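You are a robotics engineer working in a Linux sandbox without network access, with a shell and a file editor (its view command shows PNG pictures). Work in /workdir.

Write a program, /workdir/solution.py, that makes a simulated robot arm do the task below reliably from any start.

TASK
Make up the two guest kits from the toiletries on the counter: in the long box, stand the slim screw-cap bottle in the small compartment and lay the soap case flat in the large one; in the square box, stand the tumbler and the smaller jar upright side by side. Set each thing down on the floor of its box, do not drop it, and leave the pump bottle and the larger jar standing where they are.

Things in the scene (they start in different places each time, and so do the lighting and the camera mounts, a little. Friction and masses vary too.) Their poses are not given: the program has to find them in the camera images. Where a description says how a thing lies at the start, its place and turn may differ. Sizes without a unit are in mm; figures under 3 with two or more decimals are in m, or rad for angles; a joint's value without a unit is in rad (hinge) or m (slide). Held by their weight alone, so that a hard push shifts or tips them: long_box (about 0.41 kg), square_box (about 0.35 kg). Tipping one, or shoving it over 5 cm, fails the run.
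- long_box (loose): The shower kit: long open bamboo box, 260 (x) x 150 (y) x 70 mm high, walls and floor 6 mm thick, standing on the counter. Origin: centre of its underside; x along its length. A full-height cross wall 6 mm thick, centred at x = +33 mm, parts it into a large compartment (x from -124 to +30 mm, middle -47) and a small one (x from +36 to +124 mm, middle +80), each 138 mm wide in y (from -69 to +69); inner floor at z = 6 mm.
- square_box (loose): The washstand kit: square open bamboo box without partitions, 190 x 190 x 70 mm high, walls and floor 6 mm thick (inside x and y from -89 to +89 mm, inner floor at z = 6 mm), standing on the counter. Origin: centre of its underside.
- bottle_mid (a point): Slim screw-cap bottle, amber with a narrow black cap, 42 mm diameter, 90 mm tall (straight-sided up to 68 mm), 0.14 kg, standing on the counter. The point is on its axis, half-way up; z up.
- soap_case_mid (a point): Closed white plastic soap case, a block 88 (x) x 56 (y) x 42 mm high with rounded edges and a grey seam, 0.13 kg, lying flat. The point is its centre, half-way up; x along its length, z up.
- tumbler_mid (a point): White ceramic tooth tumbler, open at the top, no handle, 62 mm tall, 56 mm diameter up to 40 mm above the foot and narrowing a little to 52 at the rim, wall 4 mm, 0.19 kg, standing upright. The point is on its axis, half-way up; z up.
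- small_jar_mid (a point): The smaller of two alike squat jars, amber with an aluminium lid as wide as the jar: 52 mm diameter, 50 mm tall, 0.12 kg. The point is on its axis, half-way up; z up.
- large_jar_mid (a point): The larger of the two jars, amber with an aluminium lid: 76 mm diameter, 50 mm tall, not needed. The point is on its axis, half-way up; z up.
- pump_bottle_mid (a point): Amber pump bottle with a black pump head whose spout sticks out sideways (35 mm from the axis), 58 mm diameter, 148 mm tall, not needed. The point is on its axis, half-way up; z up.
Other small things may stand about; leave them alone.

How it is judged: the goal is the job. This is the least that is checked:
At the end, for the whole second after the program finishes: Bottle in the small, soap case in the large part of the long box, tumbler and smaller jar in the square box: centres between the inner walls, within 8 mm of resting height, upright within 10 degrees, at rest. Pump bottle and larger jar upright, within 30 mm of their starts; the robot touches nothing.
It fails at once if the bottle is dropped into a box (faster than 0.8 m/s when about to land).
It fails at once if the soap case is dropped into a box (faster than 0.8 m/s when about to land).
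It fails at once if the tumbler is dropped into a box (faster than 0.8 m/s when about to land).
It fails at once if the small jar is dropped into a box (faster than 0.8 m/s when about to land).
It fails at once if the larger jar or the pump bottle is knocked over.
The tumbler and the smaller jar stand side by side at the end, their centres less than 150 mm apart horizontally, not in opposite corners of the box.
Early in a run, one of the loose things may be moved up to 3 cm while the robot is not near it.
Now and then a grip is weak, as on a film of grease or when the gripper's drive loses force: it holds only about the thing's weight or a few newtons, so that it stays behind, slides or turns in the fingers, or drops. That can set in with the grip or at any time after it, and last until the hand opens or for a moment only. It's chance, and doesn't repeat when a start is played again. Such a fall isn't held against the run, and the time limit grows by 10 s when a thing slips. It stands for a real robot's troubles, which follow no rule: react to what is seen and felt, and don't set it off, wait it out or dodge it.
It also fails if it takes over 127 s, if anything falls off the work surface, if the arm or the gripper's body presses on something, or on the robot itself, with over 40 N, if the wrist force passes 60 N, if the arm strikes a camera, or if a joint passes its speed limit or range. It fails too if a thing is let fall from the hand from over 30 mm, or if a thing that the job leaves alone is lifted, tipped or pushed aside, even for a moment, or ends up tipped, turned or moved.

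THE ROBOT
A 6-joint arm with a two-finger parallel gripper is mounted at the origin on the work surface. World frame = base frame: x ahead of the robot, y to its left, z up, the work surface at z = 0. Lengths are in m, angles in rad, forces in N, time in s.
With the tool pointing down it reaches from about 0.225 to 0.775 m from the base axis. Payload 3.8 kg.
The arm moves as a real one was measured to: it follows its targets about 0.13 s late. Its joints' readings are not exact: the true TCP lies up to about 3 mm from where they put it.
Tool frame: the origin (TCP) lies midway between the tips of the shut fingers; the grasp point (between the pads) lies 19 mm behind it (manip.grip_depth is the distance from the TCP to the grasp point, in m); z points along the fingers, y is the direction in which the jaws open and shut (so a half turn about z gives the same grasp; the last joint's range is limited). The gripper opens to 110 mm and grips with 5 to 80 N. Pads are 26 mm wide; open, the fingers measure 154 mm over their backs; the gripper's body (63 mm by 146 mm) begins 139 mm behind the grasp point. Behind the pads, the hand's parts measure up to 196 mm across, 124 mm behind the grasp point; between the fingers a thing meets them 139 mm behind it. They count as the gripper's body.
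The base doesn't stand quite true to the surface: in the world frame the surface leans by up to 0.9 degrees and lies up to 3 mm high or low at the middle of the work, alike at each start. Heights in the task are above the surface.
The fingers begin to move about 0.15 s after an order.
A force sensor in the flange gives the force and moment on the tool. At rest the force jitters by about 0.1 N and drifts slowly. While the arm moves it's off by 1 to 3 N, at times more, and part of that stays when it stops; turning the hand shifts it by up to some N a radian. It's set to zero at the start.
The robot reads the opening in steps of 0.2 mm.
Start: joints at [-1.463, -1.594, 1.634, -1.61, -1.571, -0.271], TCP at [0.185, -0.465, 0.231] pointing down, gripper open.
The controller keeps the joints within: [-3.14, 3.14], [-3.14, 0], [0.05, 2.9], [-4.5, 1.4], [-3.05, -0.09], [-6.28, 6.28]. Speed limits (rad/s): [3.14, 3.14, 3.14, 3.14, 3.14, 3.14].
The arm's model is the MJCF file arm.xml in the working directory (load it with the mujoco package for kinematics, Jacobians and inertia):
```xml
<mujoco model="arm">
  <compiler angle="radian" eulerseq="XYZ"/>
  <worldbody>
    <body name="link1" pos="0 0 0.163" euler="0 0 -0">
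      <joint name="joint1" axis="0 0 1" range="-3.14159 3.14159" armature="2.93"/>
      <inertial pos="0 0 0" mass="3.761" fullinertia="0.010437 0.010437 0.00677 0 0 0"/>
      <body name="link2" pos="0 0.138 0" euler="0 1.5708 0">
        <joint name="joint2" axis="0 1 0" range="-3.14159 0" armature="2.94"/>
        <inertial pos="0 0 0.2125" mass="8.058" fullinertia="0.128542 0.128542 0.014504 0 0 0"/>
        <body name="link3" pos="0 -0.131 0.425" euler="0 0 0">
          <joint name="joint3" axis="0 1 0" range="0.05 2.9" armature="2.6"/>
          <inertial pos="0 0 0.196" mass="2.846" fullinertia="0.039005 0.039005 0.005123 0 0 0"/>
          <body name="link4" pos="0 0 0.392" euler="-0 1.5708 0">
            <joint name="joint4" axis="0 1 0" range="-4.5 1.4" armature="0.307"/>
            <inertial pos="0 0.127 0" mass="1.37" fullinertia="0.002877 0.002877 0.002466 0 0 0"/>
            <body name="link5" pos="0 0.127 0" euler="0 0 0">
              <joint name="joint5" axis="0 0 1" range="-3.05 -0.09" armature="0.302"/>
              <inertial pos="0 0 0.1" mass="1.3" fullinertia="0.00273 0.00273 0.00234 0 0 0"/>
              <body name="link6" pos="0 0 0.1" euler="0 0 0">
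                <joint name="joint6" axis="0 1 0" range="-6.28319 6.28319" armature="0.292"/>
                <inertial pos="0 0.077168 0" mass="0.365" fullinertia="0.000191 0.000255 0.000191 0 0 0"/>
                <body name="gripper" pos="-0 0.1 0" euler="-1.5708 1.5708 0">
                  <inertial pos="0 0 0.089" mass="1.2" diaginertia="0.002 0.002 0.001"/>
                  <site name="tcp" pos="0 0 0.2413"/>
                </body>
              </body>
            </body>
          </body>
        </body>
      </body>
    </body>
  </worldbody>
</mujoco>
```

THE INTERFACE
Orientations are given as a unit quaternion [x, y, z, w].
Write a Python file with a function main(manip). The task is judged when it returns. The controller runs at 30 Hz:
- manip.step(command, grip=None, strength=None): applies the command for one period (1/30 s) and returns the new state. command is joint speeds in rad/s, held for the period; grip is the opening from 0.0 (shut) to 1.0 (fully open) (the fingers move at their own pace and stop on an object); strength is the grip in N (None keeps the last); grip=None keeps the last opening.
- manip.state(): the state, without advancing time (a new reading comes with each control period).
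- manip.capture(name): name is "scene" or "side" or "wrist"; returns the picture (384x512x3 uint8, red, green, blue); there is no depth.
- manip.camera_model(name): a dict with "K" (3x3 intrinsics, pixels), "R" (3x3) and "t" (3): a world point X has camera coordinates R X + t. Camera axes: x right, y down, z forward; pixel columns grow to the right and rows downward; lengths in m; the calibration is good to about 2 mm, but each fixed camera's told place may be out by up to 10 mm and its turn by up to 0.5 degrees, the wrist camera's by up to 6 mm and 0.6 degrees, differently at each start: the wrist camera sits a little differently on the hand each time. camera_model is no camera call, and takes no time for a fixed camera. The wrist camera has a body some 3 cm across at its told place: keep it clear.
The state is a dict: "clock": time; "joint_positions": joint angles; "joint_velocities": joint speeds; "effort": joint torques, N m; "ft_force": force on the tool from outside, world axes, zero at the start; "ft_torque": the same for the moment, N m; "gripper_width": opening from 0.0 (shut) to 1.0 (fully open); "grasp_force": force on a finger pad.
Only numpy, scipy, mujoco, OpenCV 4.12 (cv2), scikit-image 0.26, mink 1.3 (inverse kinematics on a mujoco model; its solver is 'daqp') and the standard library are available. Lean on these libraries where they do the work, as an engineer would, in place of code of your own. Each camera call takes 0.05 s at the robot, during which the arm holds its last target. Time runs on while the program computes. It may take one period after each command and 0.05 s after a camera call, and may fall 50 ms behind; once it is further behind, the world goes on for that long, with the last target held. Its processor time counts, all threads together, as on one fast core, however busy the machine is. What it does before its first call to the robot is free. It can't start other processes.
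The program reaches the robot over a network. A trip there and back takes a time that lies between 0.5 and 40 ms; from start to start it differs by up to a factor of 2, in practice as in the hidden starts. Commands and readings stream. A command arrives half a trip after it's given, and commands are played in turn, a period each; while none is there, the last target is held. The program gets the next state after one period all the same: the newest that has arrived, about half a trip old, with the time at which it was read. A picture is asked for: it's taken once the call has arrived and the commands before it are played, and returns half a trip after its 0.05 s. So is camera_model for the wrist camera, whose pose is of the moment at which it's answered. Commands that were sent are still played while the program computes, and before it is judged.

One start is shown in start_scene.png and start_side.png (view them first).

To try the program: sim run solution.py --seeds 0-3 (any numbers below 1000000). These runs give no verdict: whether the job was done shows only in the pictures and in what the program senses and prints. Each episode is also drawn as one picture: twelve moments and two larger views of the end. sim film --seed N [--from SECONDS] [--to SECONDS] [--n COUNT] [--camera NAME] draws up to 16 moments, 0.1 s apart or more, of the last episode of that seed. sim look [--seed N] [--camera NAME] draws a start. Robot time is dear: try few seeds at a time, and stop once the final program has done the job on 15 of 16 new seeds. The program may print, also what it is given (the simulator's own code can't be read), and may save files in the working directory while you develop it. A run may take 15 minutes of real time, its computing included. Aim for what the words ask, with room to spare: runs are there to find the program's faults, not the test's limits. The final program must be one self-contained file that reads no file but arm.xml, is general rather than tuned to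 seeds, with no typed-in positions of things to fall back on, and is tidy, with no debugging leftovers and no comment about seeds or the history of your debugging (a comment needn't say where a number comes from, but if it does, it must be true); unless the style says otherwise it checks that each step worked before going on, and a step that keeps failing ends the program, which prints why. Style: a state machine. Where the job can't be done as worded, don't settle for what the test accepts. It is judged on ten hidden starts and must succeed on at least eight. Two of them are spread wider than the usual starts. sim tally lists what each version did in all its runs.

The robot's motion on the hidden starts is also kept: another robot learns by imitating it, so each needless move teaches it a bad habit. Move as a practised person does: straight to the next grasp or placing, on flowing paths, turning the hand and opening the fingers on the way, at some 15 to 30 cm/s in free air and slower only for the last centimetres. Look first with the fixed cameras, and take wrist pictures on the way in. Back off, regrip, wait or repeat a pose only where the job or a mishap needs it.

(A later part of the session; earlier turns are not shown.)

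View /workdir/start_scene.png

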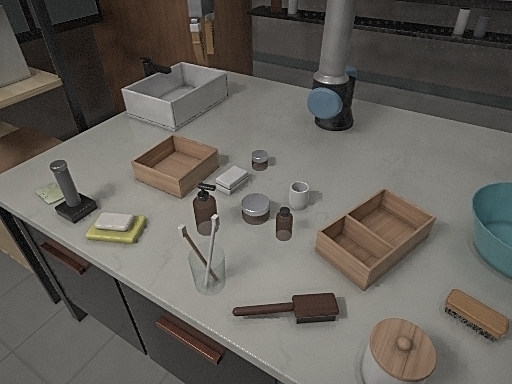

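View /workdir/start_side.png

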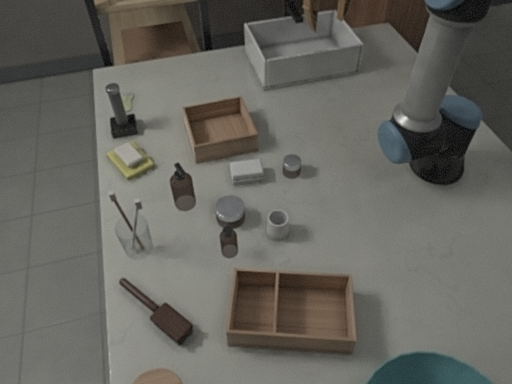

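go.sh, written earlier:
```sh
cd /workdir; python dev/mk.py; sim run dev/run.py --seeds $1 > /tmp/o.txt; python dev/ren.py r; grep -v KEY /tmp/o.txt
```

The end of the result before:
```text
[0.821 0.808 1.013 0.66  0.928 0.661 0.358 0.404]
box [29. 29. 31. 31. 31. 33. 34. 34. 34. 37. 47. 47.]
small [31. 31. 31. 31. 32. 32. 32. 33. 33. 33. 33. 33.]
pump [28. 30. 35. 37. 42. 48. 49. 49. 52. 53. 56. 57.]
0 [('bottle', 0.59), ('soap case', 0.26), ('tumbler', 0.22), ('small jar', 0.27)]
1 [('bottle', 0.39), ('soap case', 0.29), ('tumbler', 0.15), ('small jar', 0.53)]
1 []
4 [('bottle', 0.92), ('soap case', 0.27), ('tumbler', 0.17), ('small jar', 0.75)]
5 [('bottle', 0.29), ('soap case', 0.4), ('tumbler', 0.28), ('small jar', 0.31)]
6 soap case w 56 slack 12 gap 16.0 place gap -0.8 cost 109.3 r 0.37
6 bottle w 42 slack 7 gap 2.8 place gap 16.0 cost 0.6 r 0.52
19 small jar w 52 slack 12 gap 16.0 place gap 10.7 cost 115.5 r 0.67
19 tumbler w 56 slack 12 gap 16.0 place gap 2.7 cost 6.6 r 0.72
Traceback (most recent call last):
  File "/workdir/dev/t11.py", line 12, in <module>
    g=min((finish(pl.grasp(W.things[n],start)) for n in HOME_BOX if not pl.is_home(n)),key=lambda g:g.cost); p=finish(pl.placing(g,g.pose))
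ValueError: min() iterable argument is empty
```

```bash
cd /workdir; sed -i 's/in WHITE_THINGS else 0.7)/in WHITE_THINGS else 0.8)/' solution.py; sed -i 's/>float(sys.argv\[1\]): W.put/>float(sys.argv[1]) and not any(W.things[b].covers(t.xy,0) for b in BOXES): W.put/' dev/t11.py; python dev/t11.py .027; echo; python dev/t11.py .012
```

```text

60 soap case w 56 slack 7 gap 2.8 place gap 11.3 cost 1.0 r 0.62
```

```bash
cd /workdir; cat > /tmp/e.py <<'E'
import sys; sys.path.insert(0,'/workdir/dev'); from ed import *
between("    def route(self","# --------------------------------------------------------------------------------- state",'''    @staticmethod
    def level_path(start, goal):
        """Poses on the straight way from start to over goal."""
        across = (goal - start) * (1, 1, 0, 1, 1)
        count = 2 + int(np.linalg.norm(across[:2]) / 0.02 + np.linalg.norm(across[3:]) / 0.2)
        return start + np.outer(np.linspace(0, 1, count), across)

    def within_easy_reach(self, start, goal, opening, load=None):
        """Whether the hand can shift from start to over goal while it begins to descend."""
        if np.linalg.norm(goal[:2] - start[:2]) > 0.09 or abs(goal[4] - start[4]) > 0.2:
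            return False
        path = self.level_path(start, goal)
        needed = min(0.006, self.gap(path[-1] - upward(0.01), opening, [], load) - 0.002)
        return all(self.gap(pose - upward(0.01), opening, [], load) >= needed for pose in path[1:])

    def route(self, start, goal, opening, later_opening, grasp=None):
        """Strokes, timed from 0, that rise from start, cross over and end at a safe height above goal,
        and the time of arrival. The fingers may change to the later opening once over the low things."""
        load, without = (grasp.load, [grasp.thing.name]) if grasp else (None, [])
        low = self.world.counter(start[:2]) + LOW_THINGS

        def gap(pose, enough=self.ROOMY):
            return self.gap(pose, opening if pose[2] < low else max(opening, later_opening), without, load, enough)

        safe = low + (grasp.offset[2] + grasp.thing.shape.half[2] if grasp else 0.01)
        path = self.level_path(start, goal)
        for pose in path.copy():
            pose[2] = safe
            while gap(pose, 0.02) < 0.02 and safe < 0.3:
                pose[2] = safe = safe + 0.01
            yield
        climb = safe + ARCH - start[2]
        traverse = Stroke.timed(path[-1] - start, 0.0)
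        if climb < 0:       # already high: sink on the way
            rise = Stroke.timed(upward(climb), 0.0, speed=min(SPEED, -climb / (traverse.duration - traverse.ease)))
        else:
            rise = Stroke.timed(upward(climb), 0.0, speed=RISE_SPEED, ease=0.4)
            needed = min(0.012, gap(start) - 0.002)
            for delay in np.arange(0.15, rise.duration, 0.08):      # set off as early as there is room for
                traverse.start = delay
                if all(gap(start + rise.at(t) + traverse.at(t + 0.06)) >= needed
                       for t in np.arange(delay, rise.duration, 0.06)):
                    break
                yield
        arrival = max(traverse.end, rise.end)
        return [rise, traverse, Stroke(upward(-ARCH), arrival - 0.45, 0.4, 0.8)], arrival


''')
rep("SPEED, TURN_SPEED = 0.26, 1.3       # in free air","SPEED, RISE_SPEED = 0.26, 0.21      # in free air\nTURN_SPEED = 1.3")
rep("speed=0.21, ease=0.4","speed=RISE_SPEED, ease=0.4")
rep("ARCH = 0.025 ","LOW_THINGS = 0.095                  # a height over all but the pump bottle\nARCH = 0.025 ")
rep("self.placing.pose, grasp.width, grasp))","self.placing.pose, grasp.width, grasp.width, grasp))")
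between("    def rise_to(","    # States",'''    def open_if_clear(self, opening):
        """Set the fingers to this opening as soon as they are out from among the things."""
        pose = self.arm.pose_at(self.arm.time)
        if self.arm.wanted_opening != opening and pose[2] > self.world.counter(pose[:2]) + LOW_THINGS \\
                and self.planner.gap(pose, opening, []) > 0.012:
            self.arm.wanted_opening = opening

    def rise_to(self, height, opening=None):
        """Go straight up, and set the fingers on the way."""
        arm = self.arm
        climb = self.world.counter(arm.goal[:2]) + height - arm.goal[2]
        if climb > 0:
            arm.add(upward(climb), speed=RISE_SPEED, ease=0.4)
        end = arm.end + LAG
        while arm.time < end or abs(arm.opening - arm.wanted_opening) > 1e-6:
            arm.tick()
            if opening:
                self.open_if_clear(opening)

''')
between("        name, opening = grasp.thing.name, grasp.width + 2","        scores = self.look()\n        trusted",'''        name = grasp.thing.name
        moment = self.set_off(arm.meanwhile(self.planner.route(arm.goal, grasp.pose, arm.opening, grasp.opening)))
        while arm.time < moment:
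            self.open_if_clear(grasp.opening)
            arm.tick()
''')
between("        if abs(grasp.pose[4] - arm.goal[4]) > 0.2","        return State.GRASP\n\n    def take",'''        if not self.planner.within_easy_reach(arm.goal, grasp.pose, grasp.opening):
            self.failed(name, "needs another approach")
            return State.APPROACH
''')
rep("arm.wanted_opening = grasp.width + 2 * grasp.slack","arm.wanted_opening = grasp.opening")
rep('''    def load(self, p, rotation):
''','''    @property
    def opening(self):
        return self.width + 2 * self.slack

    def load(self, p, rotation):
        """The held thing's pose for this pose of the hand."""
''')
rep("                opening = grasp.width + 2 * grasp.slack\n","")
rep("self.gap(grasp.pose, opening, [thing.name])","self.gap(grasp.pose, grasp.opening, [thing.name])")
rep("self.risk(grasp.pose, opening)","self.risk(grasp.pose, grasp.opening)")
rep('''        if np.linalg.norm(self.placing.pose[:2] - arm.goal[:2]) > 0.09:
''','''        if not self.planner.within_easy_reach(arm.goal, self.placing.pose, grasp.width, grasp.load):
            self.failed(grasp.thing.name, "needs another way into its place")
''')
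rep("opening=MAX_OPENING)","opening=0.085)")
between("        early = min(0.004 + self.slide","        while arm.time < creep.end",'''        early = min(0.004 + self.slide, max(0.0, arm.goal[2] - pose[2]))
        beyond = 0.005 if arm.state["grasp_force"] > WEAK_FORCE else 0.001      # a weak grip can't feel the floor
        descent = self.come_down(pose, early)
        creep = arm.add(upward(-early - beyond), descent.end - 0.2, speed=0.04 if self.slide else 0.013, ease=0.15)
''')
rep('''< 0.6 * GRIP_FORCE:''','''< WEAK_FORCE:''')
rep("GRIP_FORCE = 22.0\n","")
rep("FORCE_LIMIT = 12.0 ","GRIP_FORCE, WEAK_FORCE = 22.0, 13.0\nFORCE_LIMIT = 12.0 ")
rep('''        arm.held_width, self.slide = arm.width, 0.0 if weak else 0.025
''','''        arm.held_width, self.slide = arm.width, 0.02
        if grasp.thing.name == "bottle" and grasp.thing.upright and arm.width < 0.03 < grasp.width:
            lower = 0.074 - TIP_HEIGHT["bottle"]        # it hangs by its cap
            grasp.width, grasp.offset, grasp.pose = 0.029, grasp.offset + lower * UP, grasp.pose + upward(lower)
            self.placing.pose = self.placing.pose + upward(lower)
''')
rep("max(arm.width, self.grasp.width) + 2 * RELEASE_SLACK)","max(arm.width, self.grasp.width) + 2 * RELEASE_SLACK)")
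save()
E
python /tmp/e.py; cat > dev/t12.py <<'E'
from t1 import *
tot=0
for s in sys.argv[1:]:
    D=load(s); takes=[e for e in D['ev'] if e[0]=='take']
    for r in D['pics']:
        if r['state']!='approach': continue
        g=[e for e in takes if e[1]>=r['clock']]
        if not g: continue
        g=g[0][2]; W,p=restore(r,True); pl=Planner(W); tot+=1
        for n in W.things:
            if n==g.thing.name: continue
            gap=pl.gap(g.pose,g.opening,[k for k in W.things if k!=n],None,.05)
            if gap<.035 and r['scores'].get(n,0)<.65: print(s,round(r['clock'],1),g.thing.name,'unseen',n,round(gap*1e3),r['scores'].get(n))
print(tot)
E
python dev/t12.py 4 5 6 7 8 9
cat > dev/inj.py <<'E'

_tick=Arm.tick; _done=set(); _n=[0]
def _t(self):
    _tick(self); J=_J[0]
    if not J.grasp: return
    k=sum(J.planner.is_home(n) for n in HOME_BOX); z=self.tcp[2]
    if k==0 and _cur[0]=='carry' and 'w' not in _done and np.linalg.norm(self.tcp[:2]-J.grasp.pose[:2])>.03: _done.add('w'); raise Weakened('injected weak')
    if k==1 and _cur[0]=='take' and 'b' not in _done and z<.07: _done.add('b'); raise Blocked('injected block')
    if k==2 and _cur[0]=='set_down' and 'c' not in _done and z<.09: _done.add('c'); raise Blocked('injected block 2')
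    if k==3 and _cur[0]=='carry' and 'd' not in _done and np.linalg.norm(self.tcp[:2]-J.grasp.pose[:2])>.06: _done.add('d'); raise Slipped('injected slip')
Arm.tick=_t
_sv=Job.survey
def _sv2(self):
    r=_sv(self); del self.world.things['small jar']; return r
Job.survey=_sv2
E
bash dev/go.sh 10-11 dev/inj.py; python dev/sp.py 10 11
```

View /tmp/a.png

```text
4 9.3 soap case unseen tumbler 28 None
6 3.7 tumbler unseen soap case 0 0.4757119804391785
7 4.0 small jar unseen tumbler 25 None
24
seed 10: ran (40.58 s, 3.02 s of it while the program computed)
  peaks (forces smoothed over 0.04 s; joint_speed as a share of its limit): {'wrist_N': 13.14, 'joint_speed': 0.39}
  printed:
    0.2 s, small jar: hidden from the fixed cameras
    FOUND ('small jar', array([0.501, 0.071]), array([0., 0., 1.]), 0.0) 0.94
    8.5 s, small jar: injected weak
    13.2 s, tumbler: injected block
    FOUND ('tumbler', array([ 0.695, -0.119]), array([0., 0., 1.]), 0.0) 1.06
    28.1 s, tumbler: injected block 2
    34.4 s, soap case: injected slip
    Both kits are made up.
seed 11: ran (50.67 s, 5.19 s of it while the program computed)
  peaks (forces smoothed over 0.04 s; joint_speed as a share of its limit): {'wrist_N': 17.27, 'joint_speed': 0.45}
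  printed:
    0.2 s, small jar: hidden from the fixed cameras
    FOUND ('small jar', array([ 0.397, -0.057]), array([0., 0., 1.]), 0.0) 0.23
    4.4 s, small jar: not found again
    FOUND ('small jar', array([ 0.659, -0.033]), array([0., 0., 1.]), 0.0) 1.29
    10.7 s, bottle: the grip went weak
    12.9 s, bottle: injected weak
    17.3 s, small jar: injected block
    FOUND ('small jar', array([ 0.659, -0.032]), array([0., 0., 1.]), 0.0) 1.21
    25.4 s, tumbler: slipped in the fingers
    FOUND ('tumbler', array([ 0.618, -0.142]), array([0., 0., 1.]), 0.0) 1.02
    38.1 s, small jar: injected block 2
    44.5 s, soap case: injected slip
    Both kits are made up.
seed 10 drawn, picture: /workdir/pics/film_39_10.png
seed 11 drawn, picture: /workdir/pics/film_39_11.png
2 run
```

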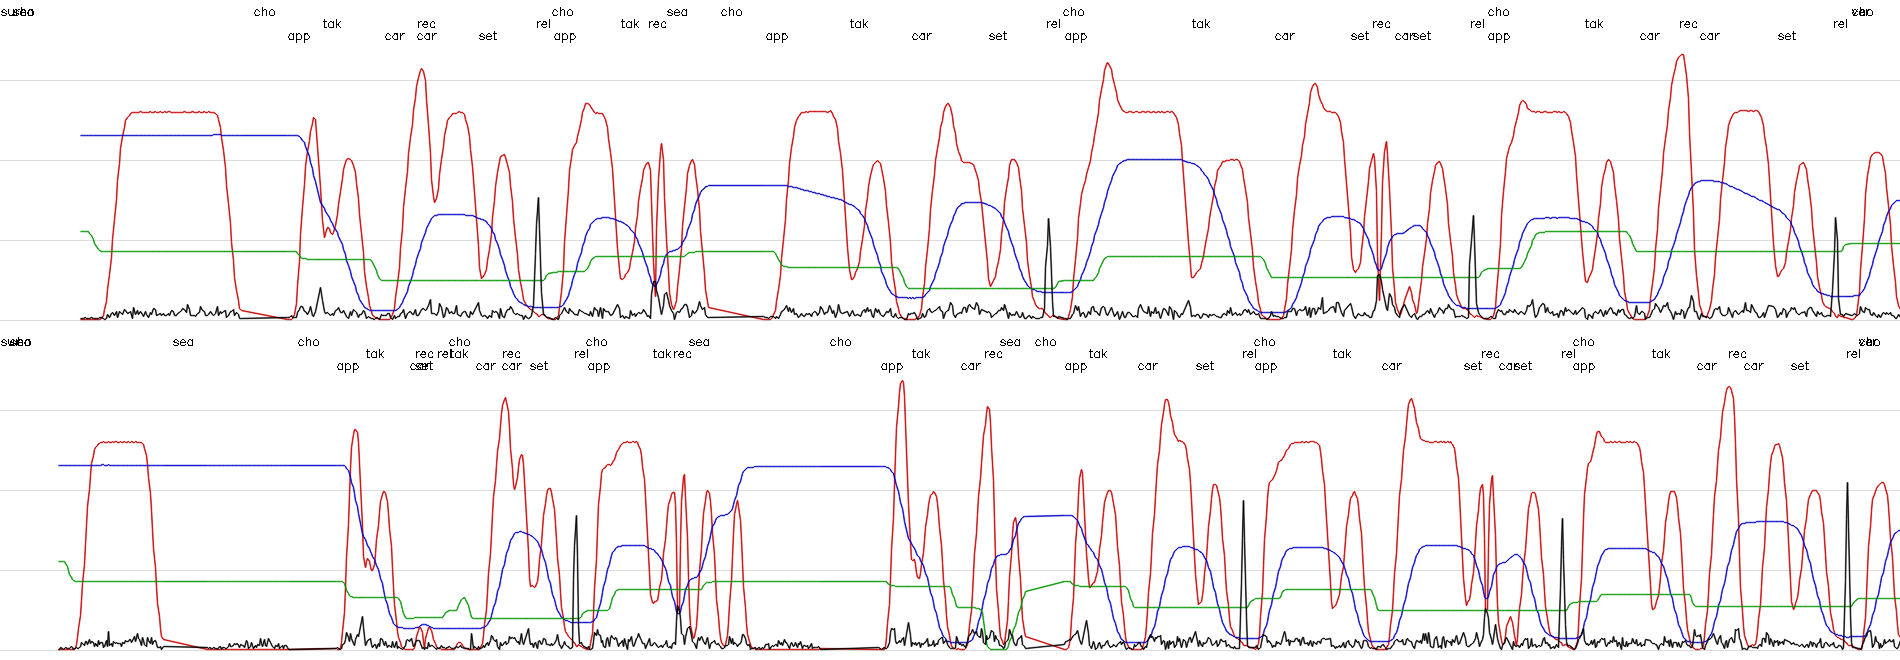

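```bash
cd /workdir; python dev/tr.py 11 24.6 25.7 | cut -c1-110; cat > /tmp/a.py <<'E'
import sys; sys.path.insert(0,'dev')
from t1 import *
D=load(6); g=[e for e in D['ev'] if e[0]=='take'][0][2]; r=[r for r in D['pics'] if r['state']=='approach'][0]; W,p=restore(r,True); pl=Planner(W)
print([round(pl.gap(g.pose+[d,0,0,0,0],g.opening,[k for k in W.things if k!='soap case'],None,e)*1e3,1) for e in(.016,.05) for d in (0,1e-4,1e-3)])
rng=np.random.default_rng(0); bad=0;N=0; up=0
for k in range(6000):
    n=rng.choice(list(W.things)); t=W.things[n]; pose=np.r_[t.xy+rng.uniform(-.13,.13,2),rng.uniform(.01,.15),rng.uniform(0,6),0]; wo=[k for k in W.things if k!=n]
    a=np.array([pl.gap(pose+np.r_[rng.normal(0,1e-4,3),rng.normal(0,1e-3,2)*i],.07,wo,None,.02) for i in range(5)])
    if a.max()>0:
        N+=1; bad+=a[0]<np.median(a)-.002; up+=a[0]>np.median(a)+.002
print(N,bad,up)
cv2.imwrite('/tmp/a.png',draw(W,p,2,W.mean[18:24]))
E
python /tmp/a.py
```

View /tmp/a.png

```text
carry 24.75 [ 0.641 -0.142  0.009  4.383  0.   ] [ 0.396 -0.238  0.015  4.455  0.   ] ()
recover 25.35 [ 0.641 -0.142  0.009  4.383  0.   ] [ 0.396 -0.238  0.015  4.455  0.   ] ()
take 24.62 [ 640.709 -142.5      9.191] [1.9 3.5 0.6] g 26.7 w 59.9 f 0.0
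take 24.65 [ 640.758 -142.519    9.243] [1.3 3.9 2. ] g 21.3 w 54.5 f 7.0
take 24.68 [ 640.716 -142.474    9.193] [1.8 3.7 1.3] g 16.0 w 53.2 f 22.0
take 24.72 [ 640.703 -142.476    9.157] [1.6 3.6 1.1] g 10.7 w 53.2 f 22.0
take 24.75 [ 640.724 -142.472    9.173] [1.7 3.6 1.1] g 5.3 w 53.2 f 22.0
carry 24.78 [ 640.712 -142.48     9.152] [1.8 3.9 1. ] g 0.0 w 53.2 f 22.0
carry 24.82 [ 640.74  -142.511    9.199] [1.6 3.8 1. ] g 0.0 w 53.2 f 22.0
carry 24.85 [ 640.711 -142.506    9.194] [1.6 3.7 0.6] g 0.0 w 53.2 f 22.0
carry 24.88 [ 640.681 -142.506    9.217] [1.6 3.6 0.4] g 0.0 w 52.9 f 20.3
carry 24.92 [ 640.616 -142.464    9.316] [ 2.2  3.5 -1.6] g 0.0 w 52.9 f 19.4
carry 24.95 [ 640.562 -142.417    9.675] [ 2.   3.4 -2.2] g 0.0 w 52.9 f 19.3
carry 24.98 [ 640.489 -142.419   10.407] [ 1.9  3.7 -2.3] g 0.0 w 52.9 f 19.2
carry 25.02 [ 640.398 -142.394   11.707] [ 2.5  3.5 -2.7] g 0.0 w 52.9 f 19.2
carry 25.05 [ 640.267 -142.36    13.657] [ 2.2  3.8 -3.5] g 0.0 w 52.9 f 19.2
carry 25.08 [ 640.02  -142.451   16.423] [ 2.3  3.9 -3.7] g 0.0 w 52.7 f 19.2
carry 25.12 [ 639.555 -142.615   19.974] [ 2.4  3.9 -3.4] g 0.0 w 52.6 f 19.2
carry 25.15 [ 638.756 -142.97    24.353] [ 3.2  3.5 -3.5] g 0.0 w 52.4 f 19.2
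carry 25.18 [ 637.486 -143.463   29.434] [ 3.2  3.6 -2.8] g 0.0 w 52.1 f 19.2
carry 25.22 [ 635.652 -144.263   35.171] [ 3.6  3.9 -2.2] g 0.0 w 51.6 f 19.2
carry 25.25 [ 633.105 -145.314   41.333] [ 3.6  3.6 -0.5] g 0.0 w 50.6 f 18.8
carry 25.28 [ 629.997 -146.7     48.031] [3.2 3.2 1.5] g 0.0 w 49.3 f 19.2
carry 25.32 [ 626.041 -148.388   54.878] [3.4 4.  1.3] g 0.0 w 47.4 f 19.1
carry 25.35 [ 621.339 -150.363   61.885] [2.  3.1 0.3] g 0.0 w 37.3 f 0.0
recover 25.38 [ 615.697 -152.582   68.776] [ 1.9  3.4 -0.9] g 0.0 w 18.5 f 0.0
recover 25.42 [ 609.422 -155.024   75.669] [ 2.9  3.8 -1.4] g 0.0 w 9.1 f 0.0
recover 25.45 [ 602.702 -157.781   82.678] [ 0.9  4.1 -0.3] g 0.0 w 4.5 f 0.0
recover 25.48 [ 595.758 -160.557   89.554] [ 1.2  2.6 -0.6] g 0.0 w 2.3 f 0.0
recover 25.52 [ 588.92  -163.32    96.141] [0.5 2.6 1.2] g 0.0 w 1.1 f 0.0
recover 25.55 [ 582.619 -165.841  102.2  ] [-0.2  3.7  1.4] g 0.0 w 0.5 f 0.0
recover 25.58 [ 577.167 -168.043  107.384] [0.4 3.7 1.8] g 0.0 w 0.5 f 0.0
recover 25.62 [ 572.805 -169.782  111.52 ] [1.3 3.5 1. ] g 0.0 w 0.5 f 0.0
recover 25.65 [ 569.556 -171.03   114.533] [0.6 3.5 1.5] g 0.0 w 0.5 f 0.0
recover 25.68 [ 567.372 -171.863  116.585] [1.1 4.3 1.1] g 0.0 w 0.5 f 0.0
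[16.0, 16.0, 16.0, 0.0, 46.2, 46.4]
5193 37 2
```

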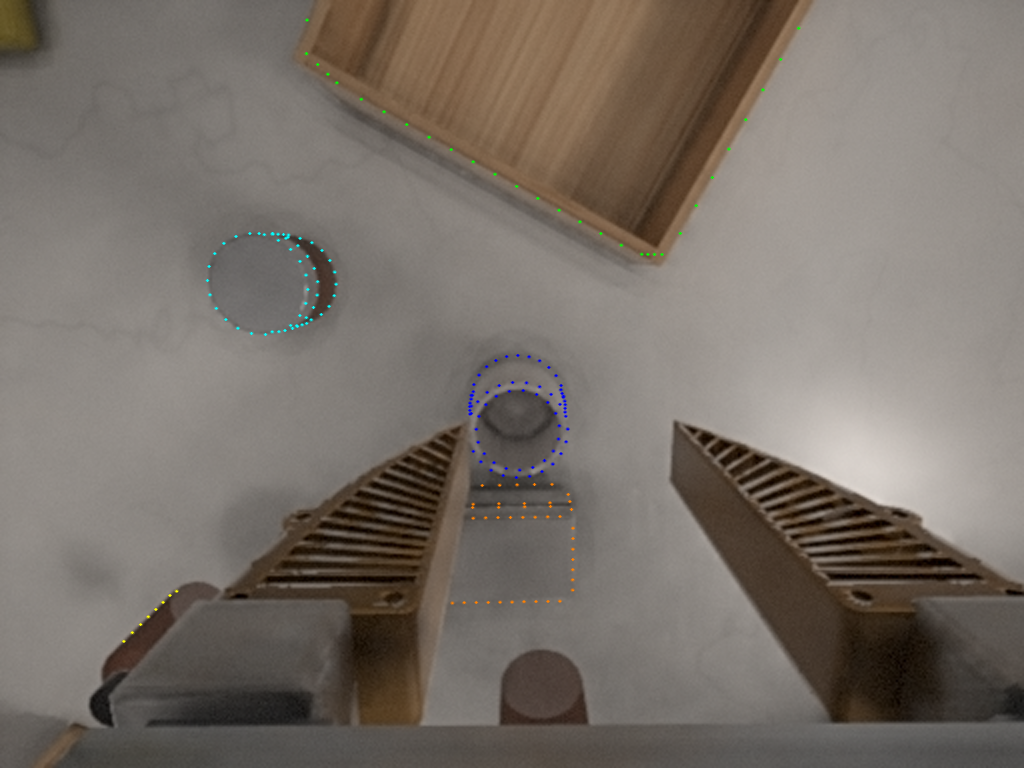

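```bash
cd /workdir; cat > /tmp/a.py <<'E'
import sys; sys.path.insert(0,'dev')
from t1 import *
from itertools import groupby
for s in range(12):
    L=load(s)['log']; o=[]
    for k,g in groupby(L,key=lambda l:l[0] in('carry','set_down')):
        g=list(g)
        if k: f=[l[3]['grasp_force'] for l in g if l[0]=='carry']+[l[3]['grasp_force'] for l in g[:-12] if l[0]=='set_down']; o.append(round(min(f+[99]),1))
    print(s,o)
E
python /tmp/a.py; sed -n '/^class Job/,$p' solution.py | wc -l; awk 'length>120' solution.py | wc -l; grep -c '^$' solution.py
```

```text
0 [22.0, 22.0, 22.0, 22.0]
1 [22.0, 22.0, 10.3, 0.0, 22.0]
2 [0.0, 22.0, 22.0, 0.0]
3 [0.0, 22.0, 22.0, 0.0, 10.5, 22.0, 22.0, 0.0, 22.0, 22.0, 0.0, 22.0, 22.0]
4 [22.0, 10.2, 9.3, 22.0, 22.0]
5 [22.0, 22.0, 22.0, 22.0]
6 [22.0, 22.0, 22.0, 22.0]
7 [22.0, 22.0, 22.0, 22.0]
8 [22.0, 22.0, 22.0, 22.0]
9 [22.0, 22.0, 22.0, 22.0]
10 [22.0, 22.0, 22.0, 22.0, 22.4, 22.4]
11 [3.2, 22.0, 0.0, 22.0, 22.0, 22.0, 22.0, 22.0]
305
5
247
```

```bash
cd /workdir; cat > /tmp/e.py <<'E'
import sys; sys.path.insert(0,'/workdir/dev'); from ed import *
rep("GRIP_FORCE, WEAK_FORCE = 22.0, 13.0","GRIP_FORCE, WEAK_FORCE = 22.0, 20.5   # the pads' force falls off as soon as a thing slides")
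between("            if arm.tcp[2] < pose[2] + 0.04:","            arm.tick()\n            if not arm.force_limit",'''            if arm.tcp[2] < pose[2] + 0.04:     # from here on a push from below is the floor, and a slip is harmless
                arm.force_limit, arm.firm = None, False
''')
between("        rotation = orientation(pose)\n        others, held","    def tightness",'''        others, geometry = self.world.poses(without), self.world.geometry
        for nudge in (0.0, 0.002, -0.003):      # between parallel faces MuJoCo's distance can come out as a false 0
            rotation = orientation(pose) @ rot([nudge] * 3)
            held = load(pose[:3], rotation) if load else {}
            geometry.arrange({**others, **held}, (pose[:3], rotation, opening))
            gap = geometry.gap(geometry.HAND + list(held), list(others), enough)
            if abs(gap) > 1e-6:
                break
        return gap

''')
rep('''        misses = self.failures[f"{last.name}: not found again"]
''','''        misses = self.misses
''')
rep('''        if score < (0.43 if last.name in WHITE_THINGS else 0.8):
''','''        if score < (0.43 if last.name in WHITE_THINGS else 0.8 - 0.05 * misses):
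            self.misses += 1
''')
rep("        self.just_found = thing.name\n","        self.just_found, self.misses = thing.name, 0\n")
rep("        self.just_found = None      #","        self.misses = 0             # how often it has been searched for in vain\n        self.just_found = None      #")
rep("if scores.get(name, 0) < SEEN and not trusted:","if scores.get(name, 0) < SEEN - 0.1 * (name in WHITE_THINGS) and not trusted:")
rep('''        """Note a failure, and return how often it has happened."""
''','''        """Note a failure, and give up if it keeps happening."""
''')
rep("        return self.failures[message]\n","")
rep("far less than","less than")
save()
E
python /tmp/e.py; sed -n 1,560p solution.py
```

```bash
cd /workdir; sed -n 560,1000p solution.py
```

```bash
cd /workdir; sed -n 1000,1400p solution.py
```

```bash
cd /workdir; sed -n '1400,$p' solution.py
```

```text
"""Make up two guest kits: find the things, then pick and place them one by one.

The things are found by matching their known shapes in the two fixed cameras. Wrist pictures taken
on the way refine their poses, and those of the cameras, in one Kalman filter. A state machine
(class Job) does the work and checks each step. Long computations are generators, so that they can
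be spread over control periods while the arm moves.
"""
import time
from collections import Counter, deque
from copy import copy
from dataclasses import dataclass, field, replace
from enum import Enum, auto

import cv2
import mujoco
import numpy as np

cv2.setNumThreads(1)
DT = 1 / 30
UP = np.array([0.0, 0.0, 1.0])


def rot_z(angle):
    c, s = np.cos(angle), np.sin(angle)
    return np.array([[c, -s, 0.0], [s, c, 0.0], [0.0, 0.0, 1.0]])


def rot_y(angle):
    c, s = np.cos(angle), np.sin(angle)
    return np.array([[c, 0.0, s], [0.0, 1.0, 0.0], [-s, 0.0, c]])


def rot(vector):
    return cv2.Rodrigues(np.asarray(vector, float))[0]


def rotation_vector(matrix):
    """The axis times the angle of a small rotation."""
    return np.array([matrix[2, 1] - matrix[1, 2], matrix[0, 2] - matrix[2, 0], matrix[1, 0] - matrix[0, 1]]) / 2


def wrap(angle, period=2 * np.pi):
    return (angle + period / 2) % period - period / 2


def ramp(x, zero, one):
    return np.clip((x - zero) / (one - zero), 0, 1)


def finish(task):
    """Run a generator to its end and return its result."""
    while True:
        try:
            next(task)
        except StopIteration as end:
            return end.value


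# ---------------------------------------------------------------------------------------- shapes
# A shape's origin is its centre. Seen from an eye, it gives rows of (point, tangent, outward
# direction, cue) for its edges and rows of (point, colour) for its surface.

# Edge cues: how the inside differs from the outside. SOFT is a darker inside too blurred to measure.
ANY, DARKER, LIGHTER, WARMER, SOFT = range(5)
WOOD, NOT_WOOD, AMBER, BLACK, PALE, WHITE, SHADED, IN_WOOD = range(8)


def edge_rows(points, tangent, outward, cue):
    rows = np.empty((len(points), 10))
    rows[:, :3], rows[:, 3:6], rows[:, 6:9], rows[:, 9] = points, tangent, outward, cue
    return rows


def segment(a, b, outward, cue, spacing):
    a, b = np.asarray(a, float), np.asarray(b, float)
    count = max(1, round(np.linalg.norm(b - a) / spacing))
    return edge_rows(a + np.outer((np.arange(count) + 0.5) / count, b - a), b - a, outward, cue)


def patch_rows(points, colour):
    return np.c_[points, np.full(len(points), colour)]


class Round:
    """A body of revolution. Sizes in mm, heights from the foot."""

    def __init__(self, height, solids, rings, flanks, bands, top):
        def scaled(rows, heights, lengths):
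            return [[(v - height / 2) / 1e3 if i < heights else v / 1e3 if i < heights + lengths else v
                     for i, v in enumerate(row)] for row in rows]
        self.solids = scaled(solids, 2, 1)      # from, to, radius
        self.flanks = scaled(flanks, 2, 2)      # from, to, radius at each, cue
        self.bands = scaled(bands, 2, 1)        # from, to, radius, colour
        self.top = top
        radius = max(solid[2] for solid in self.solids)
        self.half = np.array([radius, radius, height / 2e3])
        self.period = 0.0
        circles = []
        for z, r, cue in scaled(rings, 1, 1):
            angle = np.linspace(0, 2 * np.pi, max(8, int(r * 900)), endpoint=False)
            out = np.c_[np.cos(angle), np.sin(angle), 0 * angle]
            circles.append(edge_rows(out * r + z * UP, np.cross(UP, out), out, cue))
        self.rings = np.vstack(circles)

    def extent(self, direction):
        return abs(direction[2]) * self.half[2] + np.hypot(direction[0], direction[1]) * self.half[0]

    def geoms(self):
        return [("cylinder", (0, 0, (a + b) / 2), (r, (b - a) / 2)) for a, b, r in self.solids]

    def edges(self, eye, up):
        bearing, far = np.arctan2(eye[1], eye[0]), np.hypot(eye[0], eye[1])
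        rings = self.rings.copy()
        if up[2] < 0.9:         # toppled: the foot has no shadow about it, and the ends bound the outline
            foot = rings[:, 9] == SOFT
            rings[foot, :2], rings[foot, 9] = rings[foot, 6:8] * self.half[0], LIGHTER
            end = np.sign(rings[:, 2]) * (np.abs(rings[:, 2]) > self.half[2] - 1e-4)
            rings[:, 8] = end * (end * eye[2] < self.half[2])
        rows = [rings]
        for a, b, ra, rb, cue in self.flanks:
            for side in (-1, 1) if far > 2 * ra else ():
                out = rot_z(bearing + side * np.arccos(ra / far))[:, 0]
                rows.append(segment(out * ra + a * UP, out * rb + b * UP, out, cue, 0.008))
        return np.vstack(rows)

    def patches(self, eye, up):
        bearing = np.arctan2(eye[1], eye[0])
        outs = [rot_z(bearing + turn)[:, 0] for turn in (-0.6, 0, 0.6)]
        rows = [np.empty((0, 4))]
        if np.hypot(eye[0], eye[1]) > 0.35 * abs(eye[2]):
            rows += [patch_rows([out * r + z * UP for out in outs for z in np.linspace(a, b, 3)], colour)
                     for a, b, r, colour in self.bands]
        if self.top is not None and eye[2] > 0.25 * np.linalg.norm(eye):
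            r = self.solids[-1][2] * 0.55
            spots = np.array([rot_z(turn)[:, 0] * r for turn in np.arange(6) * np.pi / 3])
            rows.append(patch_rows(spots + self.half * UP, self.top))
        return np.vstack(rows)


class Block:
    """A block; the base of the soap case and of the boxes."""

    def __init__(self, size, period):
        self.half = np.array(size) / 2e3
        self.period = period

    def extent(self, direction):
        return np.abs(direction) @ self.half

    def borders(self, eye, half):
        """Each edge's ends, the way out of the block and how many of its two faces the eye sees."""
        axes = np.eye(3)
        for along, i, j in ((0, 1, 2), (1, 2, 0), (2, 0, 1)):
            for si in (-1, 1):
                for sj in (-1, 1):
                    out = si * axes[i] + sj * axes[j]
                    seen = int(si * eye[i] > half[i]) + int(sj * eye[j] > half[j])
                    reach = axes[along] * (half[along] - 0.004)
                    yield out * half - reach, out * half + reach, out, seen


class SoapCase(Block):
    ROUNDING = 0.0005   # how far the rounded edges lie inside the sharp block's
    SEAM = 0.005        # the seam's height over the centre

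    def geoms(self):
        return [("box", (0, 0, 0), self.half - self.ROUNDING)]

    def edges(self, eye, up):
        rows = []
        for a, b, out, seen in self.borders(eye, self.half - self.ROUNDING):
            level = round(out @ up)
            if seen and level > 0:                  # the top is the lightest face
                rows.append(segment(a, b, out - up, LIGHTER, 0.007))
            elif seen and level < 0:                # the foot is a dark line
                rows.append(segment(a + 0.003 * (out + up), b + 0.003 * (out + up), out, SOFT, 0.012))
            elif seen == 1:
                rows.append(segment(a, b, out, ANY, 0.012))
        for axis in (0, 1):                         # the seam is a dark line on the sides seen squarely
            if abs(eye[axis]) > 0.25 * np.linalg.norm(eye):
                middle, reach = self.SEAM * UP, np.zeros(3)
                middle[axis], reach[1 - axis] = np.sign(eye[axis]) * self.half[axis], self.half[1 - axis] - 0.005
                rows += [segment(middle - reach + 0.0025 * out, middle + reach + 0.0025 * out, out, DARKER, 0.016)
                         for out in (UP, -UP)]
        return np.vstack(rows)

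    def patches(self, eye, up):
        spots = np.array([(i, j) for i in (-0.7, 0, 0.7) for j in (-0.6, 0, 0.6)])
        return np.vstack([patch_rows(np.insert(spots, axis, np.sign(eye[axis]), axis=1) * self.half,
                                     WHITE if abs(up[axis]) > 0.5 else PALE)
                          for axis in range(3) if abs(eye[axis]) > 0.25 * np.linalg.norm(eye)])


class Box(Block):
    WALL = 0.006

    def __init__(self, size, period, cross_wall=None):
        super().__init__(size, period)
        self.cross_wall = cross_wall

    def geoms(self):
        (x, y, z), w = self.half, self.WALL / 2
        walls = [(side * (x - w), 0, w, y) for side in (-1, 1)] + [(0, side * (y - w), x, w) for side in (-1, 1)]
        if self.cross_wall:
            walls.append((self.cross_wall, 0, w, y))
        return [("box", (0, 0, w - z), (x, y, w))] + [("box", (a, b, 0), (c, d, z)) for a, b, c, d in walls]

    def edges(self, eye, up):
        return np.vstack([segment(a, b, out, WARMER, 0.014)
                          for a, b, out, seen in self.borders(eye, self.half) if seen == 1])

    def patches(self, eye, up):
        outline = self.edges(eye, up)[::2]
        sight = outline[:, :3] - eye
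        across = np.cross(sight, outline[:, 3:6])
        across *= (np.sign((across * outline[:, 6:9]).sum(1)) / np.linalg.norm(across, axis=1))[:, None]
        return np.vstack([patch_rows(outline[:, :3] - 0.011 * across, WOOD),
                          patch_rows(outline[:, :3] + 0.011 * across, NOT_WOOD)])


def jar(radius):
    return Round(50, [(0, 50, radius)], [(0, radius - 1, DARKER), (36, radius, ANY), (50, radius - 0.5, ANY)],
                 [(4, 34, radius, radius, DARKER)], [(8, 26, radius, AMBER)], PALE)


SHAPES = {
    "long box": Box((260, 150, 70), np.pi, cross_wall=0.033),
    "square box": Box((190, 190, 70), np.pi / 2),
    "pump bottle": Round(148, [(0, 104, 29), (104, 140, 13)], [(0, 28, DARKER), (122, 12, DARKER)],
                         [(4, 92, 29, 29, DARKER), (95, 108, 29, 16, DARKER)],
                         [(25, 55, 29, AMBER), (65, 95, 29, AMBER), (112, 120, 13, BLACK)], None),
    "large jar": jar(38),
    "bottle": Round(90, [(0, 72, 21), (72, 90, 11)], [(0, 20, DARKER), (90, 11, DARKER)],
                    [(4, 66, 21, 21, DARKER)], [(20, 64, 21, AMBER)], BLACK),
    "small jar": jar(26),
    "tumbler": Round(62, [(0, 44, 28), (44, 62, 26)], [(0, 29, SOFT), (62, 26, LIGHTER), (62, 21.7, DARKER)],
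                     [(4, 40, 28, 28, ANY), (40, 60, 28, 26, ANY)], [(12, 48, 28, PALE)], SHADED),
    "soap case": SoapCase((88, 56, 42), np.pi),
}
BOXES = ("long box", "square box")
AMBER_THINGS = ("pump bottle", "large jar", "bottle", "small jar")
WHITE_THINGS = ("tumbler", "soap case")


@dataclass
class Thing:
    """A shape at rest: its place, how it lies (tilt) and the height of what it lies on (floor)."""
    name: str
    x: float
    y: float
    yaw: float = 0.0
    tilt: np.ndarray = field(default_factory=lambda: np.eye(3))
    floor: float = 0.0

    @property
    def shape(self):
        return SHAPES[self.name]

    @property
    def xy(self):
        return np.array([self.x, self.y])

    @property
    def rotation(self):
        return rot_z(self.yaw) @ self.tilt

    @property
    def rise(self):
        """Height of the centre over what the thing lies on."""
        return self.shape.extent(self.tilt[2])

    @property
    def period(self):
        """The turn after which the thing looks the same; 0 if it always does."""
        return self.shape.period if abs(self.tilt[2, 2]) > 0.99 else 2 * np.pi

    @property
    def upright(self):
        return self.tilt[2, 2] > 0.99

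    def covers(self, places, margin):
        """Which of the places lie within margin of the thing's footprint."""
        if not self.period:
            return np.hypot(*(places - self.xy).T) < self.shape.half[0] + margin
        half = np.array([self.shape.extent(axis) for axis in self.tilt[:2]])
        return (np.abs((places - self.xy) @ rot_z(self.yaw)[:2, :2]) < half + margin).all(-1)


# ------------------------------------------------------------------------------ hand and geometry

MAX_OPENING = 0.110
PAD = 0.013                     # half the width of a finger
FINGER = ((0.0, 0.002), (0.025, 0.016), (0.055, 0.029), (0.080, 0.038), (0.112, 0.039))  # depth, thickness


def finger_edges(opening):
    """The outline of the fingers' inner faces, in the tool frame."""
    rows = []
    for side in (-1, 1):
        y = side * opening / 2
        rows += [segment((-PAD, y, 0), (PAD, y, 0), (0, -side, 1), WARMER, 0.004),
                 segment((PAD, y, -0.004), (PAD, y, -0.1), (1, -side, 0), WARMER, 0.008)]
    return np.vstack(rows)


class Geometry:
    """The things and the hand as a MuJoCo scene, for lines of sight and for distances."""

    HAND = ["left", "right", "palm", "wrist"]

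    def __init__(self, camera_place):
        spec = mujoco.MjSpec()
        self.prisms = []

        def prism(body, name, half_x, outline):
            vertices = [(x, y, z) for x in (-half_x, half_x) for y, z in outline]
            spec.add_mesh(name=name, uservert=np.ravel(vertices))
            body.add_geom(type=mujoco.mjtGeom.mjGEOM_MESH, meshname=name)
            self.prisms.append((body.name, np.array(vertices)))

        for name, shape in SHAPES.items():
            body = spec.worldbody.add_body(name=name, mocap=True)
            for kind, pos, size in shape.geoms():
                kind = mujoco.mjtGeom.mjGEOM_BOX if kind == "box" else mujoco.mjtGeom.mjGEOM_CYLINDER
                body.add_geom(type=kind, pos=pos, size=np.resize(size, 3))
        # The pump's spout may point any way: it is a disc that counts for distances only.
        spec.body("pump bottle").add_geom(type=mujoco.mjtGeom.mjGEOM_CYLINDER, pos=(0, 0, 0.067),
                                          size=(0.037, 0.007, 0), group=1)
        for name, side in (("left", 1), ("right", -1)):
            body = spec.worldbody.add_body(name=name, mocap=True)
            prism(body, name, PAD, [(0, 0), (0, -0.112)] + [(side * t, -d) for d, t in FINGER])
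            prism(body, name + " slide", 0.017, [(side * y, z) for y in (0, 0.043) for z in (-0.112, -0.16)])
        body = spec.worldbody.add_body(name="palm", mocap=True)
        prism(body, "palm", 0.032, [(y, z) for y in (-0.073, 0.073) for z in (-0.158, -0.24)])
        body.add_geom(type=mujoco.mjtGeom.mjGEOM_SPHERE, pos=camera_place, size=(0.025, 0, 0), group=1)
        body = spec.worldbody.add_body(name="wrist", mocap=True)
        body.add_geom(type=mujoco.mjtGeom.mjGEOM_CYLINDER, pos=(0, 0, -0.34), size=(0.05, 0.1, 0), group=2)
        self.model = spec.compile()
        self.data = mujoco.MjData(self.model)
        self.index = {self.model.body(i).name: i - 1 for i in range(1, self.model.nbody)}
        self.geoms = {name: np.flatnonzero(self.model.geom_bodyid == i + 1) for name, i in self.index.items()}
        for name in BOXES:      # a box's floor is there to be touched, so distances are to its walls
            self.geoms[name] = self.geoms[name][1:]

    def arrange(self, poses, hand=None):
        """Put the things at poses {name: (position, rotation)} and the hand at (position, rotation,
        opening). Whatever isn't named goes far away."""
        poses = dict(poses)
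        if hand:
            p, rotation, opening = hand
            offset = rotation[:, 1] * opening / 2
            poses.update(palm=(p, rotation), wrist=(p, rotation), left=(p + offset, rotation),
                         right=(p - offset, rotation))
        self.data.mocap_pos[:] = -9 * UP
        for name, (p, rotation) in poses.items():
            self.data.mocap_pos[self.index[name]] = p
            mujoco.mju_mat2Quat(self.data.mocap_quat[self.index[name]], np.ravel(rotation))
        mujoco.mj_kinematics(self.model, self.data)

    def hand_corners(self, hand):
        """The corners of each convex part of the hand."""
        self.arrange({}, hand)
        return [corners @ hand[1].T + self.data.mocap_pos[self.index[body]] for body, corners in self.prisms]

    def visible(self, eye, points, from_wrist):
        rays = points - eye
        lengths = np.linalg.norm(rays, axis=1)
        hit, distance = np.empty(len(rays), np.int32), np.empty(len(rays))
        groups = np.array([1, 0, not from_wrist, 0, 0, 0], np.uint8)
        mujoco.mj_multiRay(self.model, self.data, eye, np.ravel(rays / lengths[:, None]), groups, True, -1,
                           hit, distance, None, len(rays), 3.0)
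        return (hit < 0) | (distance > lengths - 0.005)

    def gap(self, movers, others, enough):
        """The least distance between two lists of bodies, if it is under enough."""
        if not others:
            return enough
        a, b = (np.concatenate([self.geoms[name] for name in names]) for names in (movers, others))
        centres, radii = self.data.geom_xpos, self.model.geom_rbound
        bound = np.linalg.norm(centres[a, None] - centres[b], axis=2) - radii[a, None] - radii[b]
        return min([enough] + [mujoco.mj_geomDistance(self.model, self.data, a[i], b[j], enough, None)
                               for i, j in zip(*np.nonzero(bound < enough))])


# -------------------------------------------------------------------------------------- pictures

BINS = 16                                       # edge directions told apart
EDGE_MAP, DARKER_MAP, COLOUR_MAP = 0, BINS // 2, BINS // 2 + BINS


class Picture:
    """One picture, the camera's told pose, and the maps on which shapes are matched."""

    def __init__(self, camera, image, model, hand=None, load=(), twist=np.zeros(6)):
        self.camera, self.image = camera, image
        self.hand, self.load = hand, dict(load)     # as Geometry.arrange takes them
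        self.twist = twist                          # the camera's velocity
        self.K, self.R, self.t = (np.asarray(model[key], float) for key in "KRt")
        self.shrink = 2 if camera == "wrist" else 1

    def prepare(self):
        rgb = cv2.GaussianBlur(self.image.astype(np.float32), (0, 0), 0.7)
        middle = rgb[100:300:4, 130:380:4].reshape(-1, 3)
        tint = np.ptp(middle, axis=1) / (middle.mean(1) + 1)
        rgb /= np.median(middle[tint <= np.percentile(tint, 40)], axis=0)       # the counter becomes white
        grey = cv2.transform(rgb, np.full((1, 3), 1 / 3))
        self.planes = cv2.merge([grey, rgb[..., 0] - rgb[..., 2], rgb[..., 1] - grey])     # light, warmth, green
        yield
        if self.shrink > 1:
            rgb, grey = (cv2.resize(a, None, fx=1 / self.shrink, fy=1 / self.shrink, interpolation=cv2.INTER_AREA)
                         for a in (rgb, grey))
        red, yellow = ((rgb[..., i] - rgb[..., i + 1]) / (grey + 0.05) for i in (0, 1))
        around = cv2.blur(cv2.morphologyEx(grey, cv2.MORPH_CLOSE, np.ones((41, 41), np.uint8)), (15, 15))
        shade = grey / (around + 0.02)
        light = grey * 128 / (cv2.medianBlur(cv2.convertScaleAbs(grey, alpha=128), 51) + np.float32(1))
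        wood = ramp(yellow - 0.3 * red, 0.015, 0.05) * ramp(red, 0.02, 0.06)
        amber = ramp(shade, 0.85, 0.65) * ramp(red, -0.01, 0.05) * ramp(yellow - 0.5 * red, 0.08, 0.02)
        coloured = ramp(np.maximum(np.abs(red), np.abs(yellow)), 0.06, 0.14)
        colours = [wood - 0.5, 0.5 - wood, amber - 0.5, ramp(shade, 0.7, 0.45) - 0.5,
                   -np.maximum(coloured, ramp(shade, 0.5, 0.35)),
                   0.6 * ramp(light, 0.92, 1.08) - 0.3 - coloured, 0.8 * ramp(light, 0.95, 0.75) - 0.4 - coloured,
                   0.2 - 0.6 * ramp(red + yellow, 0.2, 0.45)]
        yield
        (gx, gy), *tints = ([cv2.Sobel(plane, -1, i, 1 - i, scale=gain / 8) for i in (1, 0)]
                            for plane, gain in ((np.log(grey + 0.1), 1), (red, 2), (yellow, 2)))
        xx, xy, yy = (sum(g[i] * g[j] for g in [(gx, gy)] + tints) for i, j in ((0, 0), (0, 1), (1, 1)))
        # Each edge is scaled by the strongest next to it, so that faint ones count and all stay thin.
        scale, grey_scale = (0.5 * (energy + cv2.dilate(energy, None)) + 0.015 ** 2 for energy in (xx + yy, gx * gx + gy * gy))
        root = np.sqrt(grey_scale)
        parts = np.array([cv2.GaussianBlur(a, (0, 0), 0.6)
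                          for a in ((xx - yy) / scale, 2 * xy / scale, gx / root, gy / root)])
        yield
        angle = np.arange(BINS, dtype=np.float32) * np.float32(2 * np.pi / BINS)
        self.maps = np.empty((COLOUR_MAP + len(colours),) + grey.shape, np.float32)
        self.maps[:DARKER_MAP] = np.tensordot(np.c_[np.cos(2 * angle), np.sin(2 * angle)][:DARKER_MAP], parts[:2], 1)
        self.maps[DARKER_MAP:COLOUR_MAP] = np.tensordot(np.c_[np.cos(angle), np.sin(angle)], parts[2:], 1)
        np.maximum(self.maps[:COLOUR_MAP], -0.3, out=self.maps[:COLOUR_MAP])
        self.maps[COLOUR_MAP:] = colours
        self.maps[:, [0, -1], :] = self.maps[:, :, [0, -1]] = 0
        yield
        return self

    def find_edges(self, pixels, normals, cues, reach):
        """Where along each normal the edge lies, in pixels, and how far to trust that."""
        steps = np.arange(-reach - 1, reach + 1.1, 0.5)
        spots = (pixels[:, None] + steps[:, None] * normals[:, None]).astype(np.float32)
        profile = cv2.remap(self.planes, spots[..., 0], spots[..., 1], cv2.INTER_LINEAR, None, cv2.BORDER_REPLICATE)
        light, warmth, green = np.moveaxis(profile[:, 2:] - profile[:, :-2], 2, 0)
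        steps, cues, tint = steps[1:-1], cues[:, None], np.hypot(warmth, 2 * green)
        strength = np.select([cues == DARKER, cues == LIGHTER, cues == WARMER],
                             [light, np.hypot(np.minimum(light, 0), tint), -1.5 * warmth], np.hypot(light, tint))
        inner = strength[:, 1:-1]
        peaks = np.where((inner >= strength[:, :-2]) & (inner >= strength[:, 2:]), inner, 0)
        best = np.argmax(peaks * np.exp(-(steps[1:-1] / reach) ** 2), axis=1)
        a, b, c = (strength[np.arange(len(best)), best + k] for k in range(3))
        offset = steps[best + 1] + np.clip(0.25 * (c - a) / (2 * b - a - c + 1e-6), -0.5, 0.5)
        return offset, ramp(peaks[np.arange(len(best)), best], 0.008, 0.04)


class Eye:
    """A picture's camera at its estimated pose."""

    def __init__(self, picture, correction):
        turn = rot(correction[:3])
        self.K, self.R, self.t = picture.K, turn @ picture.R, turn @ picture.t + correction[3:]
        self.position = -self.R.T @ self.t

    def project(self, points):
        h = (points @ self.R.T + self.t) @ self.K.T
        return h[:, :2] / np.maximum(h[:, 2:], 1e-3)

    def normals(self, points, tangents, outward):
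        pixels = self.project(points)
        along = self.project(points + 1e-3 * tangents) - pixels
        normals = along[:, ::-1] * (1, -1) / (np.linalg.norm(along, axis=1)[:, None] + 1e-12)
        flip = ((self.project(points + 1e-3 * outward) - pixels) * normals).sum(1) < 0
        return np.where(flip[:, None], -normals, normals)

    def slopes(self, points, normals):
        """Pixels along the normals per change of the camera's correction, and per move of the points."""
        local = points @ self.R.T + self.t
        scaled = normals * self.K[0, 0] / local[:, 2:]
        shift = np.c_[scaled, -(scaled * local[:, :2]).sum(1) / local[:, 2]]
        return np.c_[np.cross(local, shift), shift], shift @ self.R


# ------------------------------------------------------------------------------------ perception

SEEN = 0.65     # the least score, match and fit together, at which a thing counts as seen


def disc(centre, radius, step):
    line = np.arange(-int(radius / step), int(radius / step) + 1) * step
    grid = np.stack(np.meshgrid(line, line), -1).reshape(-1, 2)
    return centre + grid[np.hypot(*grid.T) <= radius]


@dataclass
class Sighting:
    """Edge points of a thing (of the fingers if name is None) and the pixels where they were seen."""
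    name: str
    points: np.ndarray
    pixels: np.ndarray
    normals: np.ndarray
    weights: np.ndarray
    fit: float          # the share of the points that lie on a clear edge
    thing: Thing        # the pose that this picture alone suggests


class World:
    """What is known of the things, the counter's plane and the errors of the cameras' told poses."""

    CAMERA = {"scene": slice(0, 6), "side": slice(6, 12), "wrist": slice(12, 18)}
    SHOT = slice(18, 24)        # the error of one picture's pose
    PLANE = slice(24, 27)       # the counter's height at MIDDLE and its slopes
    POSE = {name: slice(27 + 3 * i, 30 + 3 * i) for i, name in enumerate(SHAPES)}
    MIDDLE = np.array([0.5, 0.0])

    def __init__(self, camera_place):
        self.geometry = Geometry(camera_place)
        self.things = {}
        self.clutter = np.empty((0, 3))     # points where something unknown may stand
        fixed, wrist = [0.005] * 3 + [0.006] * 3, [0.006] * 3 + [0.0035] * 3
        spread = np.array(2 * fixed + wrist + [1.0] * 6 + [0.002, 0.008, 0.008] + [1.0] * 3 * len(SHAPES))
        self.mean, self.cov = np.zeros(len(spread)), np.diag(spread ** 2)

    def counter(self, xy):
        height, *slopes = self.mean[self.PLANE]
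        return height + (xy - self.MIDDLE) @ slopes

    @property
    def between_boxes(self):
        return np.mean([self.things[name].xy for name in BOXES], axis=0)

    def pose(self, thing):
        _, sx, sy = self.mean[self.PLANE]
        lean = np.array([[1, 0, -sx], [0, 1, -sy], [sx, sy, 1]])
        return np.r_[thing.xy, self.counter(thing.xy) + thing.floor + thing.rise], lean @ thing.rotation

    def poses(self, without=()):
        return {name: self.pose(thing) for name, thing in self.things.items() if name not in without}

    def put(self, thing, spread=0.03):
        """Take a thing to be at this pose, and forget where it was."""
        self.things[thing.name] = thing
        self.restart(self.POSE[thing.name], (thing.x, thing.y, thing.yaw), np.diag([spread, spread, 10 * spread]) ** 2)

    def restart(self, part, mean, cov):
        self.mean[part] = mean
        self.cov[part, :] = self.cov[:, part] = 0
        self.cov[part, part] = cov

    def doubt(self, name):
        """The standard deviation of a thing's place."""
        return np.sqrt(np.diag(self.cov)[self.POSE[name]][:2].max())

    def eye(self, picture, shot=0.0):
        return Eye(picture, self.mean[self.CAMERA[picture.camera]] + shot)

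    # Matching shapes
```

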